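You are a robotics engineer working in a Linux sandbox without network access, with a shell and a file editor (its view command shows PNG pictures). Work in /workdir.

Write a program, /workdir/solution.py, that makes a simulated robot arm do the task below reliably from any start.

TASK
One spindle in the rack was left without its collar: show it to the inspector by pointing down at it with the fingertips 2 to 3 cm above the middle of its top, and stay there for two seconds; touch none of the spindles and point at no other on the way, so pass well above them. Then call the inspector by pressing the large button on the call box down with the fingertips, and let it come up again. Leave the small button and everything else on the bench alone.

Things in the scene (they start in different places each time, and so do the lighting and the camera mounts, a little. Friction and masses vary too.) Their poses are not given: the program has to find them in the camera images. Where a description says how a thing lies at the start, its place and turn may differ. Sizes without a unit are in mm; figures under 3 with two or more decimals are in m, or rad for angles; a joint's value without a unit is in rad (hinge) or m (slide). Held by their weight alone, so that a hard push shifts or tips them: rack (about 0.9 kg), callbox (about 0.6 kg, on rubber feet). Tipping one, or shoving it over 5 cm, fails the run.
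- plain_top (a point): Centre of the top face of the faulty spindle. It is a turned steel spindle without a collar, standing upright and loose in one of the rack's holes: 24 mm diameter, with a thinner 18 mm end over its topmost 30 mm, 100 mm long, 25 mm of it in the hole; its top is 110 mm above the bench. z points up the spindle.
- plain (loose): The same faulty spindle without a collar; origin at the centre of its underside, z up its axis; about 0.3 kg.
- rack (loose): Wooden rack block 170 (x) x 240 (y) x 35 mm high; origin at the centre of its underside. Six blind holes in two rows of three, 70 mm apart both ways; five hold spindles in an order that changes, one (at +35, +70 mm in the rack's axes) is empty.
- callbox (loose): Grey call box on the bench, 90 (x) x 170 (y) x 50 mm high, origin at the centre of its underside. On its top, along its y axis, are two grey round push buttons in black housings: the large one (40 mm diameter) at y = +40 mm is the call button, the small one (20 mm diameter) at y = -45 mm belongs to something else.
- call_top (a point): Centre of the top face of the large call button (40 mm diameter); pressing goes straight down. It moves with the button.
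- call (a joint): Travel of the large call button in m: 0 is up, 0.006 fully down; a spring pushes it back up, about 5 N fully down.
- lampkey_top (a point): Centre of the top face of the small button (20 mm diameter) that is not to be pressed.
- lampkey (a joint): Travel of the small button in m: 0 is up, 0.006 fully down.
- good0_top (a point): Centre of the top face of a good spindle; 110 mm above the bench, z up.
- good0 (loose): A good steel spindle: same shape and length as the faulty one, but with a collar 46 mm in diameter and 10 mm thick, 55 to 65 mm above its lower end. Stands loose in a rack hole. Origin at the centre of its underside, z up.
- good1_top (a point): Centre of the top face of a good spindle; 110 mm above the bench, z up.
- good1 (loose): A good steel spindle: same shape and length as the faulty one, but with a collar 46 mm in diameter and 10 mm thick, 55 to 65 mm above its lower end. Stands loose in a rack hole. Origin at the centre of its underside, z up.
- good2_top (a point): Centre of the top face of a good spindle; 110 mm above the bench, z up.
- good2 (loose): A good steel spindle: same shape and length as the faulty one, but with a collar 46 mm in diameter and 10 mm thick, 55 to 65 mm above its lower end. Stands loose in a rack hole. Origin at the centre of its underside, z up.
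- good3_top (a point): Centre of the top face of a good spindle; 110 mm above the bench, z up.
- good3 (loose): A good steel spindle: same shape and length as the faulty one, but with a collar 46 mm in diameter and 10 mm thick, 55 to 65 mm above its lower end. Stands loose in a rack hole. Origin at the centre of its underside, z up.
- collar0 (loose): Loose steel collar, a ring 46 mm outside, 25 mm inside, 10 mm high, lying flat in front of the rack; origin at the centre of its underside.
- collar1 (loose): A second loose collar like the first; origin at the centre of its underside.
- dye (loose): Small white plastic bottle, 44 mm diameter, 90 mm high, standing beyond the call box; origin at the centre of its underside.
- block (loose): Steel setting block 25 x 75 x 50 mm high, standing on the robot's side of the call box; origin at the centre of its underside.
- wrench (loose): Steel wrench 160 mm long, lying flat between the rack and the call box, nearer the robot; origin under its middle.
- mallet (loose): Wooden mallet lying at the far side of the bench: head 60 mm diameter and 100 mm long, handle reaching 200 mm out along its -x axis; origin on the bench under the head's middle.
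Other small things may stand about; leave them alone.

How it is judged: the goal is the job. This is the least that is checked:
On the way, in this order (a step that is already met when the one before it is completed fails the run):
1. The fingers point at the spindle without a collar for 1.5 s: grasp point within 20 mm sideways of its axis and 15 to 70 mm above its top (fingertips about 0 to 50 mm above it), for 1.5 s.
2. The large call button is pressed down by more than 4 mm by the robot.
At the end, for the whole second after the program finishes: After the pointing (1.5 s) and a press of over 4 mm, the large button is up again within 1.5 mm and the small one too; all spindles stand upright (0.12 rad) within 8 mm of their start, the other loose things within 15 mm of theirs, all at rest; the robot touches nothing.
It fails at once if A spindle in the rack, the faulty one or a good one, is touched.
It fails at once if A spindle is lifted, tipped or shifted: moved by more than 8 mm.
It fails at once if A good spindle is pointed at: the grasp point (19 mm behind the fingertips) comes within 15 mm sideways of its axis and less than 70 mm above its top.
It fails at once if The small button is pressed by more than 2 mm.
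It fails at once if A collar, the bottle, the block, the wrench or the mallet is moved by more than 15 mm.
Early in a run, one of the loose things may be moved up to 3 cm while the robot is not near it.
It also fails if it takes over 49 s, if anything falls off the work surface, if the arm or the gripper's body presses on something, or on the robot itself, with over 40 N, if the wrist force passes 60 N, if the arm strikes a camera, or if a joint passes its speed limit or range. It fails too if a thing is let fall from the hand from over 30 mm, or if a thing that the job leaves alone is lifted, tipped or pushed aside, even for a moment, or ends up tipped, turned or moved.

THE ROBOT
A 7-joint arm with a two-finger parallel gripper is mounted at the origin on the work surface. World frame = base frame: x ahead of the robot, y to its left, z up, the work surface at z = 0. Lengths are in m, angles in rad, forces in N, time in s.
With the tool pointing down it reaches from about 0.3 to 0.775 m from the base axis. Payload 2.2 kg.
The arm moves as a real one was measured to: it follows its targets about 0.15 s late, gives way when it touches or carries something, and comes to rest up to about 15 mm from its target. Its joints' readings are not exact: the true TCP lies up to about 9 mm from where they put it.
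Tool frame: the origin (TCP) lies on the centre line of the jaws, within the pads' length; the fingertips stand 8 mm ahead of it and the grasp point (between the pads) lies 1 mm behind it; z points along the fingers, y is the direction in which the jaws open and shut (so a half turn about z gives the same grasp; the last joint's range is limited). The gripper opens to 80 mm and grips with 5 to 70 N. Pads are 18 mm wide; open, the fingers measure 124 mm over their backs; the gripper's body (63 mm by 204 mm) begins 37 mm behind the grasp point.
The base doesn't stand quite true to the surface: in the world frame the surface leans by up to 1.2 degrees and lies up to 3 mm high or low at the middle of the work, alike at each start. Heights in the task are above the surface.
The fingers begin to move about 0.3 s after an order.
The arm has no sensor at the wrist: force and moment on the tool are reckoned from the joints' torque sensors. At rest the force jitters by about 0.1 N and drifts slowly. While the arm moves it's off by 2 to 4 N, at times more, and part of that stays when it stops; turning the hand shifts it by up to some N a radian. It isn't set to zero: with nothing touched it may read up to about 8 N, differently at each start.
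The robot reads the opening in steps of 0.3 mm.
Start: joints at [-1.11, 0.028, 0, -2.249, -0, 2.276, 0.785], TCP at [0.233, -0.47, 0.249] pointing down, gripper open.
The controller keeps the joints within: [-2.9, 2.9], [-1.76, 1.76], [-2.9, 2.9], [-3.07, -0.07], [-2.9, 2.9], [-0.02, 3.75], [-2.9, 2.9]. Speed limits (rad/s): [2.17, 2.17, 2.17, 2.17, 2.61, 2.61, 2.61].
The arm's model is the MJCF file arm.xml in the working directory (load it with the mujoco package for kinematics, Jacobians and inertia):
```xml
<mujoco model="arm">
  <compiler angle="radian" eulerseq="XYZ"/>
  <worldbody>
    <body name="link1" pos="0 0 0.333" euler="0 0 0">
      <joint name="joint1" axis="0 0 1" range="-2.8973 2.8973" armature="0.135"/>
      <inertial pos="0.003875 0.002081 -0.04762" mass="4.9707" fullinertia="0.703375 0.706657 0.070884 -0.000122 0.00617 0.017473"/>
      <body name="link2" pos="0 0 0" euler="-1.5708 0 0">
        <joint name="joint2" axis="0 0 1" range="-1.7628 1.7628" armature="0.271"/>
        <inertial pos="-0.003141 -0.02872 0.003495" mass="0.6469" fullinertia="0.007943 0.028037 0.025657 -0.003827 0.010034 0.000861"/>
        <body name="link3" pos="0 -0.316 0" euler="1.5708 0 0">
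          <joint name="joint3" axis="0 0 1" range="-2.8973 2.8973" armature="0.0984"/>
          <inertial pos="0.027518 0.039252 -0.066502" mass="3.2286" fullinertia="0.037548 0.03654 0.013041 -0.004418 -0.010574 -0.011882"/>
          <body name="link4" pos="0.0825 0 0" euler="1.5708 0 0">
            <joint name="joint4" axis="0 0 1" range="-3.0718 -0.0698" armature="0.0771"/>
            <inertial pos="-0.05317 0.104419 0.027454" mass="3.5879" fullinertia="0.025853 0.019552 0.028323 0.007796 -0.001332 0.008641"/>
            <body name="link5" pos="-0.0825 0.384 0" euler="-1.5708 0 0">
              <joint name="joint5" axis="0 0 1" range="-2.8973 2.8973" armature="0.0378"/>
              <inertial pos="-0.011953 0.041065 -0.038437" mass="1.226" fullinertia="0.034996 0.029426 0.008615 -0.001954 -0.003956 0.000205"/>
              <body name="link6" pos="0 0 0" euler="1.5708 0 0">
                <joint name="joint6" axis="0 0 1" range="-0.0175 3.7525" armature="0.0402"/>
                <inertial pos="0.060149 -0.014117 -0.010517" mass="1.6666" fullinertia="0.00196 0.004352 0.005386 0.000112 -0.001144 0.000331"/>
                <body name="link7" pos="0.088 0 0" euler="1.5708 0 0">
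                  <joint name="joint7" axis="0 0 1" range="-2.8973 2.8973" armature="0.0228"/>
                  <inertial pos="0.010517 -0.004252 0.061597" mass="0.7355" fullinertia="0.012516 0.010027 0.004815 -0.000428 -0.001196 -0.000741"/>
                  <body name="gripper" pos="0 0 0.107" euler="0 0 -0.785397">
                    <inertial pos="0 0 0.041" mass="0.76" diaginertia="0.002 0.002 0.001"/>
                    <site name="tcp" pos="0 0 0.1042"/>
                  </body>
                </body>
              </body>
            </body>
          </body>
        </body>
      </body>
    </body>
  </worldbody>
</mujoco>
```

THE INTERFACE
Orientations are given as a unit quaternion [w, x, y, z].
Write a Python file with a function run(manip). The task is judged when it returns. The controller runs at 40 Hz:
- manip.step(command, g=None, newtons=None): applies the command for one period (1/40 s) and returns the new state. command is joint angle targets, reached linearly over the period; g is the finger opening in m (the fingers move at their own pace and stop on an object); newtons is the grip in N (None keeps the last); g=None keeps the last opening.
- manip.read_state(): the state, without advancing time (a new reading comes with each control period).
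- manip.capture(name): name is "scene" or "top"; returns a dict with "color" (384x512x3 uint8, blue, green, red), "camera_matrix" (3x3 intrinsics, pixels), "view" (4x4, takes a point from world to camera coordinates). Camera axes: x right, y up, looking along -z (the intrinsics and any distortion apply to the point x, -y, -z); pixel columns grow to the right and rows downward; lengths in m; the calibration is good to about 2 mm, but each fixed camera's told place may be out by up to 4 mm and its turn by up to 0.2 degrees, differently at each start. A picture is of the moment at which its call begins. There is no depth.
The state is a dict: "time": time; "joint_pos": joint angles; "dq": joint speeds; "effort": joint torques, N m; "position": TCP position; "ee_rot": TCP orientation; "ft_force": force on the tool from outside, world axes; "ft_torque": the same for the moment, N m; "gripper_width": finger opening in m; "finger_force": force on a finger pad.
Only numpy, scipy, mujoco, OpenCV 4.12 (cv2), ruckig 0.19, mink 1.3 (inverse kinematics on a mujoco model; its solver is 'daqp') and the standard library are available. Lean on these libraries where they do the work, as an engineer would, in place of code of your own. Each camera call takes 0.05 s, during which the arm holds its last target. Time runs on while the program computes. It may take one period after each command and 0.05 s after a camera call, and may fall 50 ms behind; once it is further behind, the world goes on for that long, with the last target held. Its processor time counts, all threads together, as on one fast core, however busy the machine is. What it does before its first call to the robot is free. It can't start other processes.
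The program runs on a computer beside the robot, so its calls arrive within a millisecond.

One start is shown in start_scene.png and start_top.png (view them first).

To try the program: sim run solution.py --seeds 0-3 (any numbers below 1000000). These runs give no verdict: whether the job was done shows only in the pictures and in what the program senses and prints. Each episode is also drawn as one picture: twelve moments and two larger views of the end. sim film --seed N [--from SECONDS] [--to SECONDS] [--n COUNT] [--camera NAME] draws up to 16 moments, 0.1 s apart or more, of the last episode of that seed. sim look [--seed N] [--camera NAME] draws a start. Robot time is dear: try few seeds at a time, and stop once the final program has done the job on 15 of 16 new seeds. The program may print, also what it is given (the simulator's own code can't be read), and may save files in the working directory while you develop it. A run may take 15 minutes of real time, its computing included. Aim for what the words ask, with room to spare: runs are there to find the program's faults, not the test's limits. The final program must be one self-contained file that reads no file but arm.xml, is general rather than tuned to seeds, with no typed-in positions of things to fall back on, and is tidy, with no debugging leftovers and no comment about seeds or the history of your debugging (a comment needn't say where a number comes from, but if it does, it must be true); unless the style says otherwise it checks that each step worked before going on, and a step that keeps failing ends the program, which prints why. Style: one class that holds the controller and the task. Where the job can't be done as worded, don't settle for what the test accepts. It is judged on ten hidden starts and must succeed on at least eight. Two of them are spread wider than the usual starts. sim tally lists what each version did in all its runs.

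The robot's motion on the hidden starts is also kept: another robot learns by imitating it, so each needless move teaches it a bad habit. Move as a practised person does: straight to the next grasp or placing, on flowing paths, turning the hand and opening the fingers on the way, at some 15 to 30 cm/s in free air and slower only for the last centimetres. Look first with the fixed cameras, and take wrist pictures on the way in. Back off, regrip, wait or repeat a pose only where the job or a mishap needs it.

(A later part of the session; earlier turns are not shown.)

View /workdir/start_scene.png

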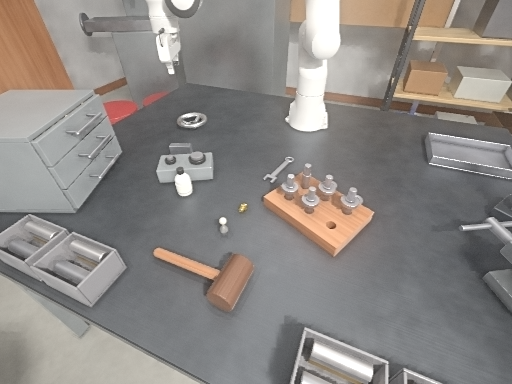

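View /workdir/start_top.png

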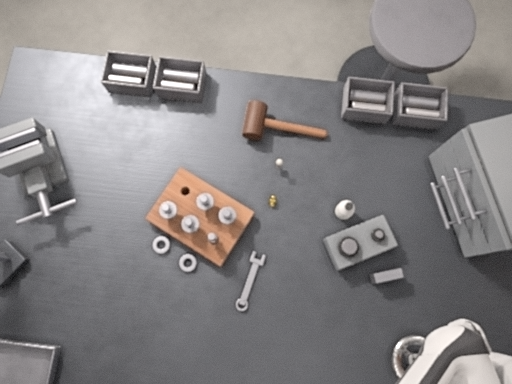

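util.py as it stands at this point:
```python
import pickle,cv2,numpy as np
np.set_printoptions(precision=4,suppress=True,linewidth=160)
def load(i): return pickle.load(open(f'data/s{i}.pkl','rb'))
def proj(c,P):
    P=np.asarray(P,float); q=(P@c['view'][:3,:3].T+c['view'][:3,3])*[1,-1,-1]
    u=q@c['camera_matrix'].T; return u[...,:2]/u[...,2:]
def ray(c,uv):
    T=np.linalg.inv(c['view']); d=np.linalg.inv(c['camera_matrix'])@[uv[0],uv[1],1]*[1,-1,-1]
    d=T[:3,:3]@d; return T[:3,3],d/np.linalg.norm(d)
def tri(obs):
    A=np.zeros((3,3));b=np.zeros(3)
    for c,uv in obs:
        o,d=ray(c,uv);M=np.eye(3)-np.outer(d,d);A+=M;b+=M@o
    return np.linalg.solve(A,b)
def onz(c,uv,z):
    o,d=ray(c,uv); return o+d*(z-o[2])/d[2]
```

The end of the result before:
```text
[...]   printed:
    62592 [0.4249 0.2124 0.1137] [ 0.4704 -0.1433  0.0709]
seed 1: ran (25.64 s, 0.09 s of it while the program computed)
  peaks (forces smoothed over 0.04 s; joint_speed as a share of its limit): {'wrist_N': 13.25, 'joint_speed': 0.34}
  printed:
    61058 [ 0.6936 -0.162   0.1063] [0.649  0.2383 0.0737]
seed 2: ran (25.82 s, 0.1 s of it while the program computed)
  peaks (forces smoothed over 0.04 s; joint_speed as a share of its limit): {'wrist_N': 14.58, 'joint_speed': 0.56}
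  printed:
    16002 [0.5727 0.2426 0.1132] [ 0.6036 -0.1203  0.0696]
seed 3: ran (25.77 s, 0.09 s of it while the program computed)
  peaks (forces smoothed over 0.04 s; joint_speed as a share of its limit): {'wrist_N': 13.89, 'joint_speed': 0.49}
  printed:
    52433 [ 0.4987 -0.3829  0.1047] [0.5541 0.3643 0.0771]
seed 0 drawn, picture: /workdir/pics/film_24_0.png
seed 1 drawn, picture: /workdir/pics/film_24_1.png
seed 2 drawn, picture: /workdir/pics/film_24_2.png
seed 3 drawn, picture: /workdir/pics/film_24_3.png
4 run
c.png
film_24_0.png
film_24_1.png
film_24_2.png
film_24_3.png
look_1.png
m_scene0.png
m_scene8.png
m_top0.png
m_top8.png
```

View /workdir/pics/film_24_3.png

```bash
cd /workdir; cat > an1.py <<'E'
from util import *
from scipy.spatial.transform import Rotation as Ro
rows=[];rows2=[]
for k in (62592,61058,16002,52433):
    e=pickle.load(open(f'data/e{k}.pkl','rb'))
    w=[p for p in e['pics'] if p['tag'] in('start','wait')]
    print(k,[ (round(b['state']['time'],1),int((np.abs(cv2.GaussianBlur(a['top']['color'].astype(np.float32)-b['top']['color'],(0,0),1)).max(2)>25).sum())) for a,b in zip(w,w[1:])])
    row=[];row2=[]
    for p in e['pics']:
        if p['tag'] in ('above','point','hover','press'):
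            s=p['state'];R=Ro.from_quat(s['ee_rot'],scalar_first=True).as_matrix();tip=s['position']+R[:,2]*.008
            uv=proj(p['scene'],tip); S=5
            A=np.array([[S,0,190-S*uv[0]],[0,S,280-S*uv[1]]]); im=cv2.warpAffine(p['scene']['color'],A,(380,380),flags=cv2.INTER_CUBIC)
            cv2.drawMarker(im,(190,280),(0,0,255),cv2.MARKER_CROSS,10); row.append(im)
            uv=proj(p['top'],s['position']-R[:,2]*.07); S=2.2
            A=np.array([[S,0,190-S*uv[0]],[0,S,190-S*uv[1]]]); im=cv2.warpAffine(p['top']['color'],A,(380,380),flags=cv2.INTER_CUBIC)
            cv2.drawMarker(im,(190,190),(0,0,255),cv2.MARKER_CROSS,10); row2.append(im)
    rows.append(np.hstack(row));rows2.append(np.hstack(row2))
cv2.imwrite('pics/c.png',np.vstack(rows));cv2.imwrite('pics/c2.png',np.vstack(rows2))
e=pickle.load(open(f'data/e61058.pkl','rb'))
for i,(s,p,q,b) in enumerate(e['log']):
    if i%6==0: print(round(s['time'],2),(p[:3]*1000).round(1),((s['position']-p[:3])*1000).round(1),s['ft_force'].round(1),((s['joint_pos']-q)*1000).round(1),(b*1000).round(1))
E
python an1.py
```

View /workdir/pics/c.png

View /workdir/pics/c2.png

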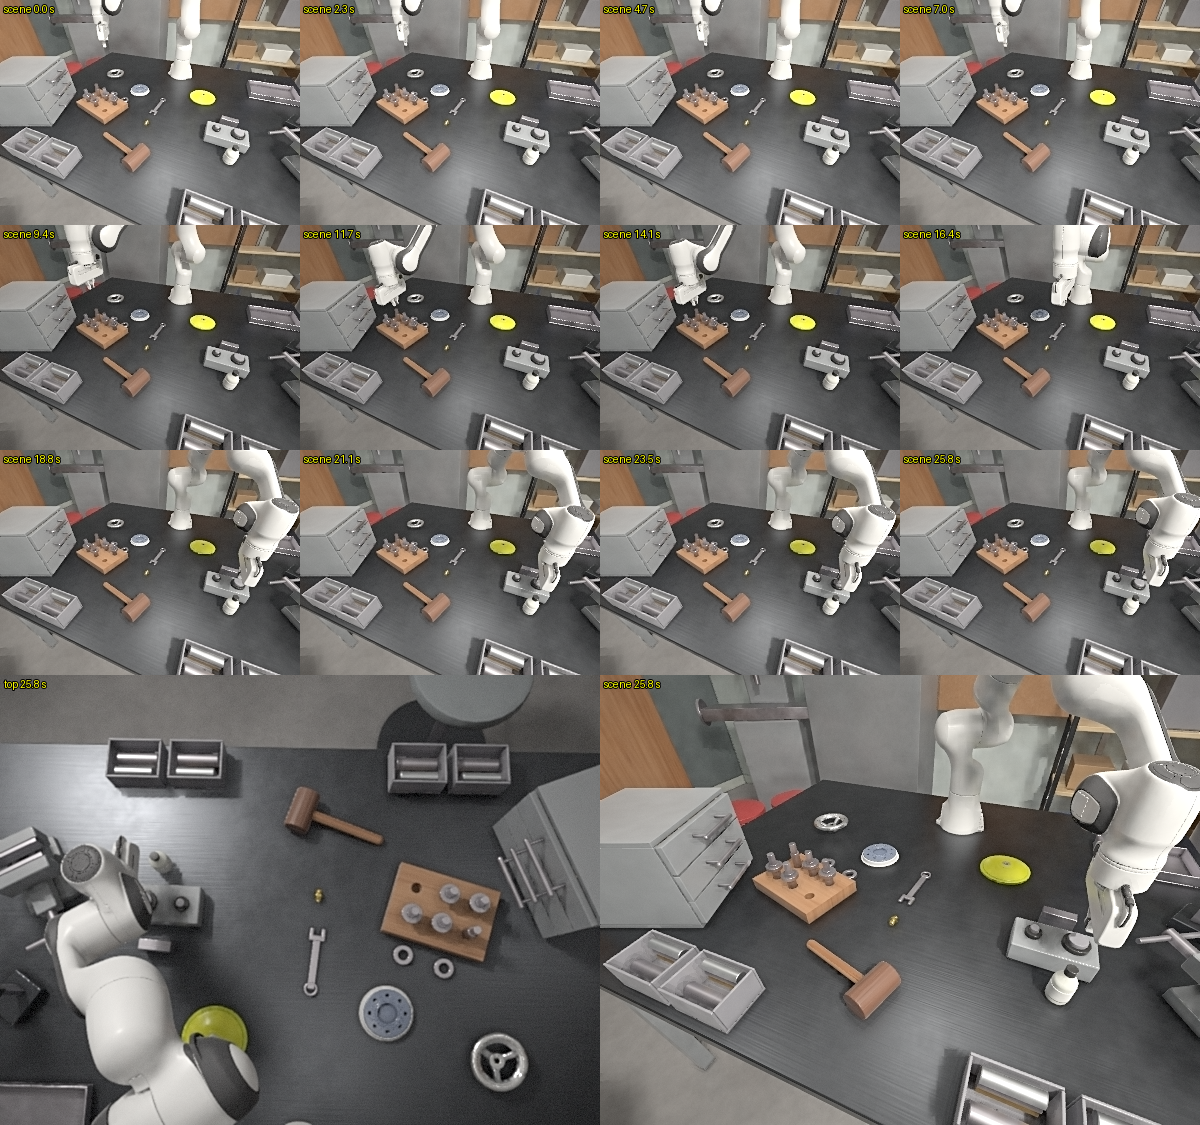

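```text
62592 [(0.5, 0), (1.0, 0), (1.5, 0), (2.0, 0), (2.5, 0), (3.0, 0), (3.5, 0), (4.0, 0), (4.5, 0), (5.0, 0), (5.5, 0), (6.0, 0)]
61058 [(0.5, 0), (1.0, 0), (1.5, 0), (2.0, 0), (2.5, 0), (3.0, 0), (3.5, 0), (4.0, 0), (4.5, 0), (5.0, 0), (5.5, 0), (6.0, 0)]
16002 [(0.5, 36), (1.0, 0), (1.5, 31), (2.0, 0), (2.5, 0), (3.0, 0), (3.5, 0), (4.0, 0), (4.5, 0), (5.0, 0), (5.5, 0), (6.0, 0)]
52433 [(0.5, 0), (1.0, 0), (1.5, 0), (2.0, 0), (2.5, 0), (3.0, 0), (3.5, 0), (4.0, 0), (4.5, 0), (5.0, 0), (5.5, 0), (6.0, 0)]
6.22 [ 233.5 -470.2  247.9] [-0.1  0.1 -0.8] [-0.6 -2.2 -0.3] [-0.   2.6 -0.   2.   0.  -3.4 -0. ] [0. 0. 0. 0. 0. 0. 0.]
6.37 [ 234.3 -469.7  247.8] [-0.9 -0.4 -0.8] [-0.7 -2.3 -0.3] [-1.9  3.   0.   2.5  0.  -3.5 -2.7] [0. 0. 0. 0. 0. 0. 0.]
6.52 [ 238.4 -466.9  247.8] [-5.  -3.2 -0.7] [-0.8 -2.3 -0.2] [-11.2   4.5   0.    4.7   0.   -4.1 -16.2] [0. 0. 0. 0. 0. 0. 0.]
6.67 [ 247.6 -460.7  247.6] [-11.6  -8.1  -0.6] [-1.4 -2.   0.4] [-27.9   7.6   1.1   9.    0.   -5.4 -46.4] [0. 0. 0. 0. 0. 0. 0.]
6.82 [ 263.1 -450.4  247.3] [-16.9 -12.9  -0.5] [-0.8 -1.7 -0.7] [-43.8  11.3   3.6  13.9  -0.   -7.1 -76.4] [0. 0. 0. 0. 0. 0. 0.]
6.97 [ 285.2 -435.6  247. ] [-21.5 -17.   -1.1] [ 0.6 -2.4 -0.1] [ -59.    13.3    6.8   15.4    0.    -8.7 -100.1] [0. 0. 0. 0. 0. 0. 0.]
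7.12 [ 313.6 -416.5  246.5] [-26.5 -20.7  -1.4] [-2.4 -3.3 -0.4] [ -74.    10.5    9.6   11.4    0.    -9.4 -122.3] [0. 0. 0. 0. 0. 0. 0.]
7.27 [ 347.7 -393.7  245.9] [-31.6 -22.9  -0.9] [-1.9 -4.5 -0.9] [ -86.7   -1.    12.3   -1.6    0.    -8.  -141.2] [0. 0. 0. 0. 0. 0. 0.]
7.42 [ 386.2 -367.9  245.2] [-37.6 -22.   -0.3] [-2.9 -3.5 -1. ] [ -94.9  -24.    14.7  -29.3    0.    -3.4 -154.5] [0. 0. 0. 0. 0. 0. 0.]
7.57 [ 427.7 -340.1  244.5] [-43.  -20.6   1. ] [-1.6 -2.8 -0.4] [ -98.   -51.3   16.6  -62.5    0.     5.8 -161.1] [0. 0. 0. 0. 0. 0. 0.]
7.72 [ 470.7 -311.3  243.8] [-45.3 -20.7   2.2] [-1.2 -3.   0.6] [ -96.5  -71.8   17.9  -90.     0.    20.7 -161.1] [0. 0. 0. 0. 0. 0. 0.]
7.87 [ 513.4 -282.7  243.1] [-45.1 -20.7   2.1] [-0.6 -3.6 -1.7] [ -90.3  -85.6   18.5 -115.1    0.    42.1 -154.7] [0. 0. 0. 0. 0. 0. 0.]
8.02 [ 554.1 -255.4  242.4] [-42.5 -19.9   1.4] [-0.4 -3.3 -0.7] [ -80.8  -94.6   18.7 -137.7    0.    69.4 -143.2] [0. 0. 0. 0. 0. 0. 0.]
8.17 [ 591.2 -230.5  241.7] [-39.3 -17.7   0.8] [-0.3 -3.  -0.6] [ -69.7  -99.6   18.7 -153.     0.    86.1 -128.2] [0. 0. 0. 0. 0. 0. 0.]
8.32 [ 623.5 -208.9  241.2] [-35.3 -14.7   0.7] [-1.3 -4.5 -0.7] [ -58.7  -99.7   18.7 -157.9    0.1   91.  -111. ] [0. 0. 0. 0. 0. 0. 0.]
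8.47 [ 649.9 -191.2  240.7] [-30.1 -11.4   0.3] [-3.1 -2.9  0. ] [ -48.2  -93.9   18.7 -153.3    0.1   90.7  -92.9] [0. 0. 0. 0. 0. 0. 0.]
8.62 [ 669.8 -177.9  240.4] [-23.8  -7.9  -0.6] [-2.7 -2.2 -1.2] [ -38.5  -81.8   18.7 -138.7    0.1   85.6  -74.8] [0. 0. 0. 0. 0. 0. 0.]
8.77 [ 683.1 -169.   240.2] [-17.1  -4.6  -1.5] [-1.2 -1.7 -1.1] [ -30.1  -64.9   18.7 -114.9    0.1   75.7  -57.7] [0. 0. 0. 0. 0. 0. 0.]
8.92 [ 690.5 -164.   240.1] [-10.5  -1.8  -2.2] [-3.7 -3.2  0. ] [-23.2 -45.5  18.6 -85.4   0.1  62.5 -42.6] [0. 0. 0. 0. 0. 0. 0.]
9.07 [ 693.2 -162.2  240. ] [-5.1  0.1 -2.7] [-1.8 -3.5 -1.2] [-18.1 -27.4  18.1 -56.9   0.1  49.3 -31.1] [0. 0. 0. 0. 0. 0. 0.]
9.22 [ 693.6 -162.   240. ] [-1.8  0.7 -3. ] [-2.2 -4.1  0. ] [-15.6 -15.5  17.5 -37.6   0.1  39.7 -24.7] [0. 0. 0. 0. 0. 0. 0.]
9.37 [ 693.6 -162.   240. ] [-1.2  0.2 -2.9] [-2.5 -3.3 -0.3] [-15.5 -12.   16.9 -31.4   0.1  35.6 -23.5] [0. 0. 0. 0. 0. 0. 0.]
9.52 [ 693.6 -162.   240. ] [-1.2  0.1 -2.7] [-2.3 -3.2 -0.4] [-15.5 -12.   16.7 -30.6   0.1  34.4 -23.3] [0. 0. 0. 0. 0. 0. 0.]
9.67 [ 693.6 -162.   240. ] [-1.2  0.1 -2.7] [-2.3 -3.2 -0.4] [-15.5 -12.   16.7 -30.5   0.1  34.3 -23.2] [0. 0. 0. 0. 0. 0. 0.]
9.92 [ 693.6 -162.   238.5] [-1.2  0.1 -1.2] [-2.5 -3.3 -0.3] [-15.5 -13.3  16.7 -28.9   0.1  31.3 -23.2] [0. 0. 0. 0. 0. 0. 0.]
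10.07 [ 693.6 -162.   228.1] [-1.4  0.1  8.2] [-1.7 -3.3  0.6] [-15.5 -22.   16.7 -18.    0.1  10.2 -23.2] [0. 0. 0. 0. 0. 0. 0.]
10.22 [ 693.6 -162.   207.2] [-2.6  0.4 20.3] [ 0.4 -4.3  0.7] [-15.5 -32.   16.7   0.5   0.1 -30.6 -23.1] [0. 0. 0. 0. 0. 0. 0.]
10.37 [ 693.6 -162.   182.1] [-4.5  0.9 24.7] [-0.2 -3.4  1.4] [-15.5 -32.6  16.6  16.3   0.1 -69.1 -23. ] [0. 0. 0. 0. 0. 0. 0.]
10.52 [ 693.6 -162.   161.3] [-3.9  0.7 17.8] [-0.2 -1.7  0.5] [-15.5 -21.5  16.5  17.8   0.1 -65.4 -23. ] [0. 0. 0. 0. 0. 0. 0.]
10.67 [ 693.6 -162.   150.8] [-3.1  0.6  5.3] [-0.9 -3.  -1. ] [-15.5  -2.7  16.5  15.9   0.1 -44.9 -23. ] [0. 0. 0. 0. 0. 0. 0.]
10.82 [ 693.6 -162.   149.3] [-2.2  0.4 -3.4] [-0.1 -3.3 -0.3] [-15.5  11.4  16.5  16.2   0.1 -29.  -23. ] [0. 0. 0. 0. 0. 0. 0.]
10.97 [ 693.6 -162.   149.3] [-1.7  0.3 -3.7] [-0.2 -2.9 -0.1] [-15.5  12.3  16.5  16.2   0.1 -25.7 -23. ] [0. 0. 0. 0. 0. 0. 0.]
11.12 [ 693.6 -162.   149.3] [-1.6  0.3 -3.7] [ 0.  -2.8 -0.3] [-15.5  12.3  16.5  16.1   0.1 -25.1 -23. ] [0. 0. 0. 0. 0. 0. 0.]
11.27 [ 693.6 -162.   149.3] [-1.5  0.2 -3.7] [-0.  -3.  -0.3] [-15.5  12.3  16.5  16.2   0.1 -25.1 -23. ] [0. 0. 0. 0. 0. 0. 0.]
11.42 [ 693.6 -162.   149.3] [-1.5  0.2 -3.7] [ 0.  -3.1 -0.2] [-15.5  12.3  16.5  16.2   0.1 -25.1 -23. ] [0. 0. 0. 0. 0. 0. 0.]
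11.57 [ 693.6 -162.   149.3] [-1.5  0.2 -3.7] [ 0.1 -3.1 -0.3] [-15.5  12.3  16.5  16.2   0.1 -25.1 -23. ] [0. 0. 0. 0. 0. 0. 0.]
11.72 [ 693.6 -162.   149.3] [-1.5  0.2 -3.7] [ 0.2 -3.2 -0.3] [-15.5  12.3  16.5  16.2   0.1 -25.1 -23. ] [0. 0. 0. 0. 0. 0. 0.]
11.97 [ 693.6 -162.   149.3] [-1.5  0.2 -3.7] [ 0.1 -3.3 -0.3] [-15.5  12.3  16.5  16.2   0.1 -25.  -23. ] [ 2.3 -1.8 -2.5 -2.4 -0.   3.8  3.4]
12.12 [ 693.6 -162.   149.3] [-1.1  0.1 -3.5] [-0.1 -3.4 -0.3] [-14.9  12.3  15.8  16.2   0.1 -22.9 -21.3] [ 6.9 -5.5 -7.4 -7.3 -0.  11.  10.2]
12.27 [ 693.6 -162.   149.3] [ 0.1 -0.  -3.1] [-0.8 -3.1 -0.5] [-11.2  12.3  12.   16.2   0.1 -17.2 -15.8] [ 10.8  -9.2 -11.5 -12.1  -0.1  16.9  15.6]
12.42 [ 693.6 -162.   149.3] [ 1.2 -0.  -2.6] [-1.5 -3.5 -0.1] [ -6.6  12.3   7.5  16.2   0.1 -12.3 -10. ] [ 13.3 -12.9 -14.3 -17.   -0.1  21.2  19.3]
12.57 [ 693.6 -162.   149.3] [ 1.8 -0.2 -2.1] [-1.8 -2.9  0.7] [-3.4 11.9  4.  16.2  0.1 -9.4 -5.7] [ 14.7 -16.6 -15.9 -21.8  -0.1  24.3  21.6]
12.72 [ 693.6 -162.   149.3] [ 2.1 -0.5 -1.2] [-2.3 -2.4  0.7] [-1.8 10.7  1.9 16.2  0.1 -8.7 -3.1] [ 15.4 -20.  -16.7 -26.7  -0.1  27.   22.8]
12.87 [ 693.6 -162.   149.3] [ 2.3 -0.6 -0.5] [-2.2 -2.2  0.3] [-1.   9.6  0.9 16.   0.1 -8.6 -1.5] [ 15.8 -23.  -17.  -31.5  -0.2  29.5  23.4]
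13.02 [ 693.6 -162.   149.3] [ 1.9 -0.5 -0.4] [-1.9 -2.9  0.4] [-0.5  8.   0.4 13.3  0.1 -7.1 -0.6] [ 16.  -25.6 -17.2 -35.9  -0.2  31.9  23.7]
13.17 [ 693.6 -162.   149.3] [ 1.3 -0.4 -0.4] [-1.8 -2.9  0.4] [-0.2  5.6  0.1  9.   0.1 -4.7 -0.1] [ 16.1 -27.6 -17.3 -39.1  -0.2  33.6  23.7]
13.32 [ 693.6 -162.   149.3] [ 0.7 -0.2 -0.2] [-1.4 -2.5  0.6] [-0.1  3.2  0.   5.1  0.1 -2.8  0. ] [ 16.2 -28.8 -17.3 -41.1  -0.2  34.7  23.8]
13.47 [ 693.6 -162.   149.3] [ 0.3 -0.1 -0. ] [-1.  -2.7  0.9] [-0.1  1.2 -0.   2.2  0.1 -1.4  0.1] [ 16.2 -29.4 -17.3 -42.1  -0.3  35.2  23.7]
13.62 [ 693.6 -162.   149.3] [ 0.  -0.1  0. ] [-0.9 -2.7  0.6] [-0.1  0.1  0.   0.4  0.1 -0.5  0.1] [ 16.2 -29.6 -17.3 -42.4  -0.3  35.5  23.7]
13.77 [ 693.6 -162.   149.3] [-0.1 -0.   0. ] [-0.7 -2.6  0.5] [-0.1 -0.3 -0.  -0.4  0.1  0.1  0.1] [ 16.2 -29.6 -17.3 -42.4  -0.3  35.5  23.7]
14.02 [ 693.6 -162.   149.3] [-0.1  0.  -0. ] [-0.7 -2.5  0.4] [-0.  -0.3 -0.  -0.6  0.1  0.4  0. ] [ 16.3 -29.5 -17.3 -42.3  -0.3  35.5  23.7]
14.17 [ 693.6 -162.   153. ] [-0.1 -0.  -3.6] [-0.8 -2.4  0.5] [-0.   4.9 -0.  -1.6  0.1  6.6  0.1] [ 16.3 -29.5 -17.3 -42.3  -0.3  35.5  23.7]
14.32 [ 693.6 -162.   167.2] [  0.6  -0.2 -15.1] [-2.2 -2.4 -1.5] [ 0.  21.  -0.  -6.5  0.1 31.6  0. ] [ 16.3 -29.5 -17.3 -42.3  -0.3  35.5  23.7]
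14.47 [ 693.6 -162.   190.4] [  3.7  -0.8 -25.2] [-2.5 -2.4 -3.7] [  0.1  32.8  -0.  -18.5   0.1  73.6   0.1] [ 16.3 -29.5 -17.3 -42.3  -0.3  35.5  23.7]
14.62 [ 693.6 -162.   215. ] [  5.4  -1.1 -25.9] [-1.1 -2.  -3.2] [  0.3  25.5  -0.  -36.8   0.1 101.6   0.1] [ 16.3 -29.5 -17.3 -42.3  -0.3  35.5  23.7]
14.77 [ 693.6 -162.   232.8] [  2.9  -0.4 -16.6] [-2.4 -3.2 -2.2] [  0.4   1.1  -0.  -52.5   0.1  95.6   0.1] [ 16.3 -29.5 -17.3 -42.3  -0.3  35.5  23.7]
14.92 [ 693.6 -162.   239.7] [ 0.5  0.1 -3.8] [-3.1 -1.  -0.6] [  0.3 -21.3  -0.  -55.1   0.1  75.    0.3] [ 16.3 -29.5 -17.3 -42.3  -0.3  35.5  23.7]
15.07 [ 693.5 -161.9  240. ] [-0.6  0.3  1.3] [-1.7 -3.5 -1.4] [  0.2 -28.7  -0.  -53.    0.1  63.5   0.2] [ 16.3 -29.5 -17.3 -42.3  -0.3  35.5  23.7]
15.22 [ 693.3 -159.4  240. ] [-0.7 -2.   1.1] [-2.  -4.2 -1.4] [ -2.9 -25.7  -0.1 -48.3   0.1  59.6  -3. ] [ 16.3 -29.5 -17.3 -42.3  -0.3  35.5  23.7]
15.37 [ 692.4 -151.3  240. ] [ 0.5 -8.1  1. ] [-1.7 -5.1 -0.5] [-10.9 -16.4  -0.1 -32.9   0.1  53.  -11. ] [ 16.3 -29.5 -17.3 -42.3  -0.3  35.5  23.7]
15.52 [ 690.6 -135.6  240. ] [  3.7 -15.9   0.8] [-2.1 -5.9 -1. ] [-20.9   0.7  -0.1  -5.4   0.1  41.2 -21.5] [ 16.3 -29.5 -17.3 -42.3  -0.3  35.5  23.7]
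15.67 [ 688.  -111.7  240. ] [  7.7 -23.5  -1.4] [-1.9 -5.  -0.7] [-31.   22.5  -0.   25.5   0.1  26.8 -32.6] [ 16.3 -29.5 -17.3 -42.3  -0.3  35.5  23.7]
15.82 [684.4 -79.9 240. ] [  9.6 -29.9  -2.9] [-2.1 -3.4 -2.7] [-40.7  35.6  -0.   44.9   0.1  10.9 -43.4] [ 16.3 -29.5 -17.3 -42.3  -0.3  35.5  23.7]
15.97 [680.2 -41.8 240. ] [  9.3 -34.7  -2. ] [-2.  -5.3 -0.4] [-49.1  35.7  -0.   49.5   0.1  -3.8 -52.7] [ 16.3 -29.5 -17.3 -42.3  -0.3  35.5  23.7]
16.12 [675.4   0.9 240. ] [  7.4 -37.6  -1. ] [-0.2 -5.3 -1.4] [-54.9  28.1  -0.   42.1   0.1 -14.9 -59.4] [ 16.3 -29.5 -17.3 -42.3  -0.3  35.5  23.7]
16.27 [670.5  45.7 240. ] [  5.6 -38.6  -0.7] [-2.2 -2.2 -1.6] [-57.6  16.9  -0.   26.2   0.1 -15.3 -62.7] [ 16.3 -29.5 -17.3 -42.3  -0.3  35.5  23.7]
16.42 [665.5  90.  240. ] [  4.  -37.6  -0.8] [-1.  -4.9  0.6] [-56.4   4.1   0.    5.7   0.1  -7.4 -61.9] [ 16.3 -29.5 -17.3 -42.3  -0.3  35.5  23.7]
16.57 [660.9 131.4 240. ] [  2.2 -34.7  -0.7] [-2.  -4.3 -1.5] [-51.4  -8.3   0.  -13.9   0.1   0.9 -57. ] [ 16.3 -29.5 -17.3 -42.3  -0.3  35.5  23.7]
16.72 [656.9 167.7 240. ] [ -0.7 -30.1  -0.5] [-2.2 -4.1 -0.1] [-43.4 -21.2   0.  -34.2   0.1  10.2 -48.7] [ 16.3 -29.5 -17.3 -42.3  -0.3  35.5  23.7]
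16.87 [653.6 196.9 240. ] [ -5.1 -24.8  -0.3] [-0.3 -1.9 -1.6] [-33.3 -36.2   0.  -57.9   0.1  21.4 -38. ] [ 16.3 -29.5 -17.3 -42.3  -0.3  35.5  23.7]
17.02 [651.3 218.1 240. ] [ -9.  -19.    1.5] [-2.1 -5.  -0.4] [-22.6 -49.5   0.  -75.3   0.1  29.7 -26.3] [ 16.3 -29.5 -17.3 -42.3  -0.3  35.5  23.7]
17.17 [649.8 231.2 240. ] [-10.4 -12.6   3.3] [-1.7 -1.8  0.8] [-12.5 -53.8   0.  -79.2   0.1  35.4 -15. ] [ 16.3 -29.5 -17.3 -42.3  -0.3  35.5  23.7]
17.32 [649.2 237.1 240. ] [-10.1  -6.7   2.5] [-1.2 -3.5 -1.1] [ -4.2 -48.1   0.  -73.2   0.1  38.2  -5.6] [ 16.3 -29.5 -17.3 -42.3  -0.3  35.5  23.7]
17.47 [649.  238.3 240. ] [-9.1 -2.9  1.6] [-0.9 -3.5 -0.7] [  0.6 -41.2   0.1 -65.2   0.1  38.7   0.3] [ 16.3 -29.5 -17.3 -42.3  -0.3  35.5  23.7]
17.62 [649.  238.3 238.7] [-8.3 -2.5  2.9] [-1.5 -3.4 -0.9] [  1.1 -40.1  -0.4 -60.2   0.1  36.1   1.3] [ 16.3 -29.5 -17.3 -42.3  -0.3  35.5  23.7]
17.77 [649.  238.3 228.7] [-8.1 -3.  12.1] [-1.8 -2.3 -0.1] [  1.1 -49.4  -1.2 -50.3   0.1  15.8   1.3] [ 16.3 -29.5 -17.3 -42.3  -0.3  35.5  23.7]
17.92 [649.  238.3 207.1] [-9.  -3.3 25.8] [-1.4 -2.4  1.5] [  1.1 -62.5  -1.2 -32.2   0.1 -25.9   1.3] [ 16.3 -29.5 -17.3 -42.3  -0.3  35.5  23.7]
18.07 [649.  238.3 177.2] [-8.2 -3.  34.3] [-1.3 -2.4  1.3] [  1.1 -69.6  -1.2 -19.6   0.1 -53.3   1.3] [ 16.3 -29.5 -17.3 -42.3  -0.3  35.5  23.7]
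18.22 [649.  238.3 146. ] [-8.  -2.9 32.8] [-2.1 -5.1  1.4] [  1.1 -70.   -1.2 -24.5   0.1 -52.4   1.3] [ 16.3 -29.5 -17.3 -42.3  -0.3  35.5  23.7]
18.37 [649.  238.3 121. ] [-7.9 -3.  25.1] [-2.1 -2.7  0.3] [  1.1 -61.5  -1.3 -32.4   0.1 -36.5   1.3] [ 16.3 -29.5 -17.3 -42.3  -0.3  35.5  23.7]
18.52 [649.  238.3 107.1] [-7.4 -2.9 14.1] [-2.  -2.2 -0.2] [  1.1 -43.9  -1.3 -34.9   0.1 -15.    1.3] [ 16.3 -29.5 -17.3 -42.3  -0.3  35.5  23.7]
18.67 [649.  238.3 103.7] [-7.1 -2.8  3.9] [-0.  -3.5 -0.3] [  1.1 -26.8  -1.4 -35.4   0.1   4.9   1.3] [ 16.3 -29.5 -17.3 -42.3  -0.3  35.5  23.7]
18.82 [649.  238.3 103.7] [-6.6 -2.6  1.9] [-0.4 -3.8 -0.1] [  1.1 -22.9  -1.4 -35.3   0.1  11.2   1.3] [ 16.  -23.9 -17.  -33.4  -0.4  32.7  23.4]
18.97 [649.  238.3 103.7] [-6.2 -2.4  2.2] [-0.6 -4.7 -0.4] [  1.1 -22.9  -1.4 -34.9   0.1  12.8   1.3] [ 15.6 -17.  -16.5 -22.9  -0.4  29.   23. ]
19.12 [649.  238.3 103.7] [-5.3 -2.1  3.1] [-1. -5. -1.] [  1.1 -22.9  -1.4 -32.7   0.1  12.8   1.3] [ 15.3 -10.2 -16.1 -12.8  -0.4  25.2  22.6]
19.27 [649.  238.3 103.7] [-4.3 -1.7  3.7] [-1.2 -5.1 -0.8] [  1.1 -21.9  -1.4 -29.5   0.1  12.8   1.3] [ 15.   -3.4 -15.7  -3.5  -0.5  21.4  22.2]
19.42 [649.  238.3 103.7] [-2.9 -1.2  2.7] [-0.6 -5.  -1.1] [  1.1 -16.6  -1.4 -23.2   0.1  12.8   1.3] [ 14.6   2.3 -15.3   4.3  -0.5  17.5  21.8]
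19.57 [649.  238.3 103.7] [-1.5 -0.7  1.1] [-1.  -5.4 -0.6] [  1.1  -9.5  -1.4 -15.5   0.1  12.8   1.3] [ 14.3   6.1 -14.9   9.9  -0.5  13.7  21.4]
19.82 [649.  238.3 103.3] [0.5 0.1 0.3] [-2.3 -5.4 -0.7] [ 1.2 -2.8 -1.4 -6.6  0.1 12.2  1.3] [ 14.    7.7 -14.6  13.   -0.5  10.5  21.1]
19.97 [649.  238.3 101.1] [0.7 0.2 2.2] [-2.2 -5.5 -0.6] [ 1.2 -5.5 -1.4 -5.6  0.1  8.6  1.3] [ 14.    7.7 -14.6  13.   -0.5  10.5  21.1]
20.12 [649.  238.3  98.8] [ 0.2 -0.   2.5] [-1.9 -4.9 -0.9] [ 1.2 -6.6 -1.4 -5.8  0.1  5.1  1.3] [ 14.    7.7 -14.6  13.   -0.5  10.5  21.1]
20.27 [649.  238.3  96.6] [-0.3 -0.2  2.2] [-1.9 -4.9 -1. ] [ 1.2 -6.  -1.4 -4.9  0.1  1.6  1.3] [ 14.    7.7 -14.6  13.   -0.5  10.5  21.1]
20.42 [649.  238.3  94.3] [-0.5 -0.3  2.3] [-1.4 -3.7 -1.5] [ 1.2 -5.7 -1.4 -3.5  0.1 -1.9  1.3] [ 14.    7.7 -14.6  13.   -0.5  10.5  21.1]
20.57 [649.  238.3  92.1] [-0.7 -0.4  2.4] [-0.6 -4.5 -0.4] [ 1.2 -5.7 -1.4 -2.5  0.1 -5.4  1.3] [ 14.    7.7 -14.6  13.   -0.5  10.5  21.1]
20.72 [649.  238.3  89.8] [-1.1 -0.5  2.5] [-1.2 -5.4  1.1] [ 1.2 -5.8 -1.4 -1.6  0.1 -8.9  1.3] [ 14.    7.7 -14.6  13.   -0.5  10.5  21.1]
20.87 [649.  238.3  87.6] [-1.3 -0.6  2.6] [-1.5 -5.5  0.1] [  1.2  -5.7  -1.4  -0.8   0.1 -11.5   1.3] [ 14.    7.7 -14.6  13.   -0.5  10.5  21.1]
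21.02 [649.  238.3  85.3] [-1.3 -0.5  3.1] [-1.8 -5.1  2.2] [  1.2  -6.4  -1.4  -0.5   0.1 -12.8   1.3] [ 14.    7.7 -14.6  13.   -0.5  10.5  21.1]
21.17 [649.  238.3  83.1] [-1.3 -0.5  4.7] [-1.5 -5.5  2.4] [  1.2  -9.4  -1.4  -1.1   0.1 -15.4   1.3] [ 14.    7.7 -14.6  13.   -0.5  10.5  21.1]
21.32 [649.  238.3  80.8] [-1.3 -0.5  5.5] [-1.9 -4.7  3.6] [  1.3 -11.   -1.4  -1.8   0.1 -15.8   1.3] [ 14.    7.7 -14.6  13.   -0.5  10.5  21.1]
21.47 [649.  238.3  78.6] [-1.3 -0.5  6.1] [-2.6 -4.5  4.7] [  1.3 -12.4  -1.3  -2.3   0.1 -16.5   1.3] [ 14.    7.7 -14.6  13.   -0.5  10.5  21.1]
21.62 [649.  238.3  76.3] [-1.3 -0.4  7.1] [-2.3 -4.4  5.6] [  1.4 -14.2  -1.4  -2.9   0.1 -17.7   1.3] [ 14.    7.7 -14.6  13.   -0.5  10.5  21.1]
21.77 [649.  238.3  74.1] [-1.2 -0.4  8.7] [-4.4 -5.3  8.8] [  1.4 -17.1  -1.4  -3.5   0.1 -19.6   1.3] [ 14.    7.7 -14.6  13.   -0.5  10.5  21.1]
21.92 [649.  238.3  71.8] [-1.3 -0.4 10.8] [-4.6 -5.1 10.1] [  1.4 -21.2  -1.4  -4.4   0.1 -22.9   1.3] [ 14.    7.7 -14.6  13.   -0.5  10.5  21.1]
22.07 [649.  238.3  69.6] [-1.3 -0.4 13. ] [-4.6 -5.1 11.7] [  1.4 -25.3  -1.4  -5.4   0.1 -26.2   1.3] [ 14.    7.7 -14.6  13.   -0.5  10.5  21.1]
22.22 [649.  238.3  68.5] [-1.3 -0.4 14. ] [-5.  -5.1 13.6] [  1.4 -27.3  -1.4  -5.9   0.1 -27.8   1.3] [ 14.    7.7 -14.6  13.   -0.5  10.5  21.1]
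22.37 [649.  238.3  68.5] [-1.3 -0.4 14. ] [-5.  -5.2 13.8] [  1.4 -27.3  -1.4  -5.9   0.1 -27.7   1.3] [ 14.    7.7 -14.6  13.   -0.5  10.5  21.1]
22.52 [649.  238.3  68.5] [-1.3 -0.4 14. ] [-5.  -5.3 13.8] [  1.4 -27.3  -1.4  -5.9   0.1 -27.7   1.3] [ 14.    7.7 -14.6  13.   -0.5  10.5  21.1]
22.77 [649.  238.3  68.5] [-1.3 -0.4 13.9] [-5.  -5.2 13.8] [  1.4 -27.2  -1.4  -5.9   0.1 -27.7   1.3] [ 14.    7.7 -14.6  13.   -0.5  10.5  21.1]
22.92 [649.  238.3  70.9] [-1.3 -0.4 11.5] [-5.  -5.2 13.8] [  1.4 -22.6  -1.4  -4.8   0.1 -24.2   1.3] [ 14.    7.7 -14.6  13.   -0.5  10.5  21.1]
23.07 [649.  238.3  80.3] [-1.2 -0.4  2.3] [-6.8 -5.6 12.1] [  1.4  -5.   -1.4  -0.7   0.1 -10.3   1.3] [ 14.    7.7 -14.6  13.   -0.5  10.5  21.1]
23.22 [649.  238.3  95.6] [ -0.2  -0.  -12.1] [-4.1 -5.9  4.1] [ 1.4 22.8 -1.4  6.1  0.1 13.1  1.3] [ 14.    7.7 -14.6  13.   -0.5  10.5  21.1]
23.37 [649.  238.3 111.9] [  4.5   1.7 -20.5] [-2.4 -4.3 -1.8] [ 1.4 44.8 -1.4 16.7  0.1 39.   1.3] [ 14.    7.7 -14.6  13.   -0.5  10.5  21.1]
23.52 [649.  238.3 123.7] [  9.4   3.5 -17.6] [-1.2 -2.3 -2.1] [ 1.4 45.3 -1.4 20.9  0.1 54.4  1.3] [ 14.    7.7 -14.6  13.   -0.5  10.5  21.1]
23.67 [649.  238.3 128.2] [10.1  3.8 -8.1] [-0.9 -2.5 -1.7] [ 1.5 30.1 -1.4 20.8  0.1 41.7  1.3] [ 14.    7.7 -14.6  13.   -0.5  10.5  21.1]
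23.82 [649.  238.3 128.5] [ 9.8  3.7 -2.7] [-0.4 -3.2 -1.6] [ 1.5 20.8 -1.4 20.8  0.1 30.5  1.3] [ 14.    7.7 -14.6  13.   -0.5  10.5  21.1]
23.97 [649.  238.3 128.5] [ 9.4  3.6 -2.9] [-0.2 -2.9 -2.4] [ 1.5 20.7 -1.4 20.6  0.1 28.6  1.3] [ 14.    7.7 -14.6  13.   -0.5  10.5  21.1]
24.12 [649.  238.3 128.5] [ 9.3  3.6 -2.9] [-0.3 -3.  -2.5] [ 1.5 20.7 -1.4 20.6  0.1 28.4  1.3] [ 14.    7.7 -14.6  13.   -0.5  10.5  21.1]
```

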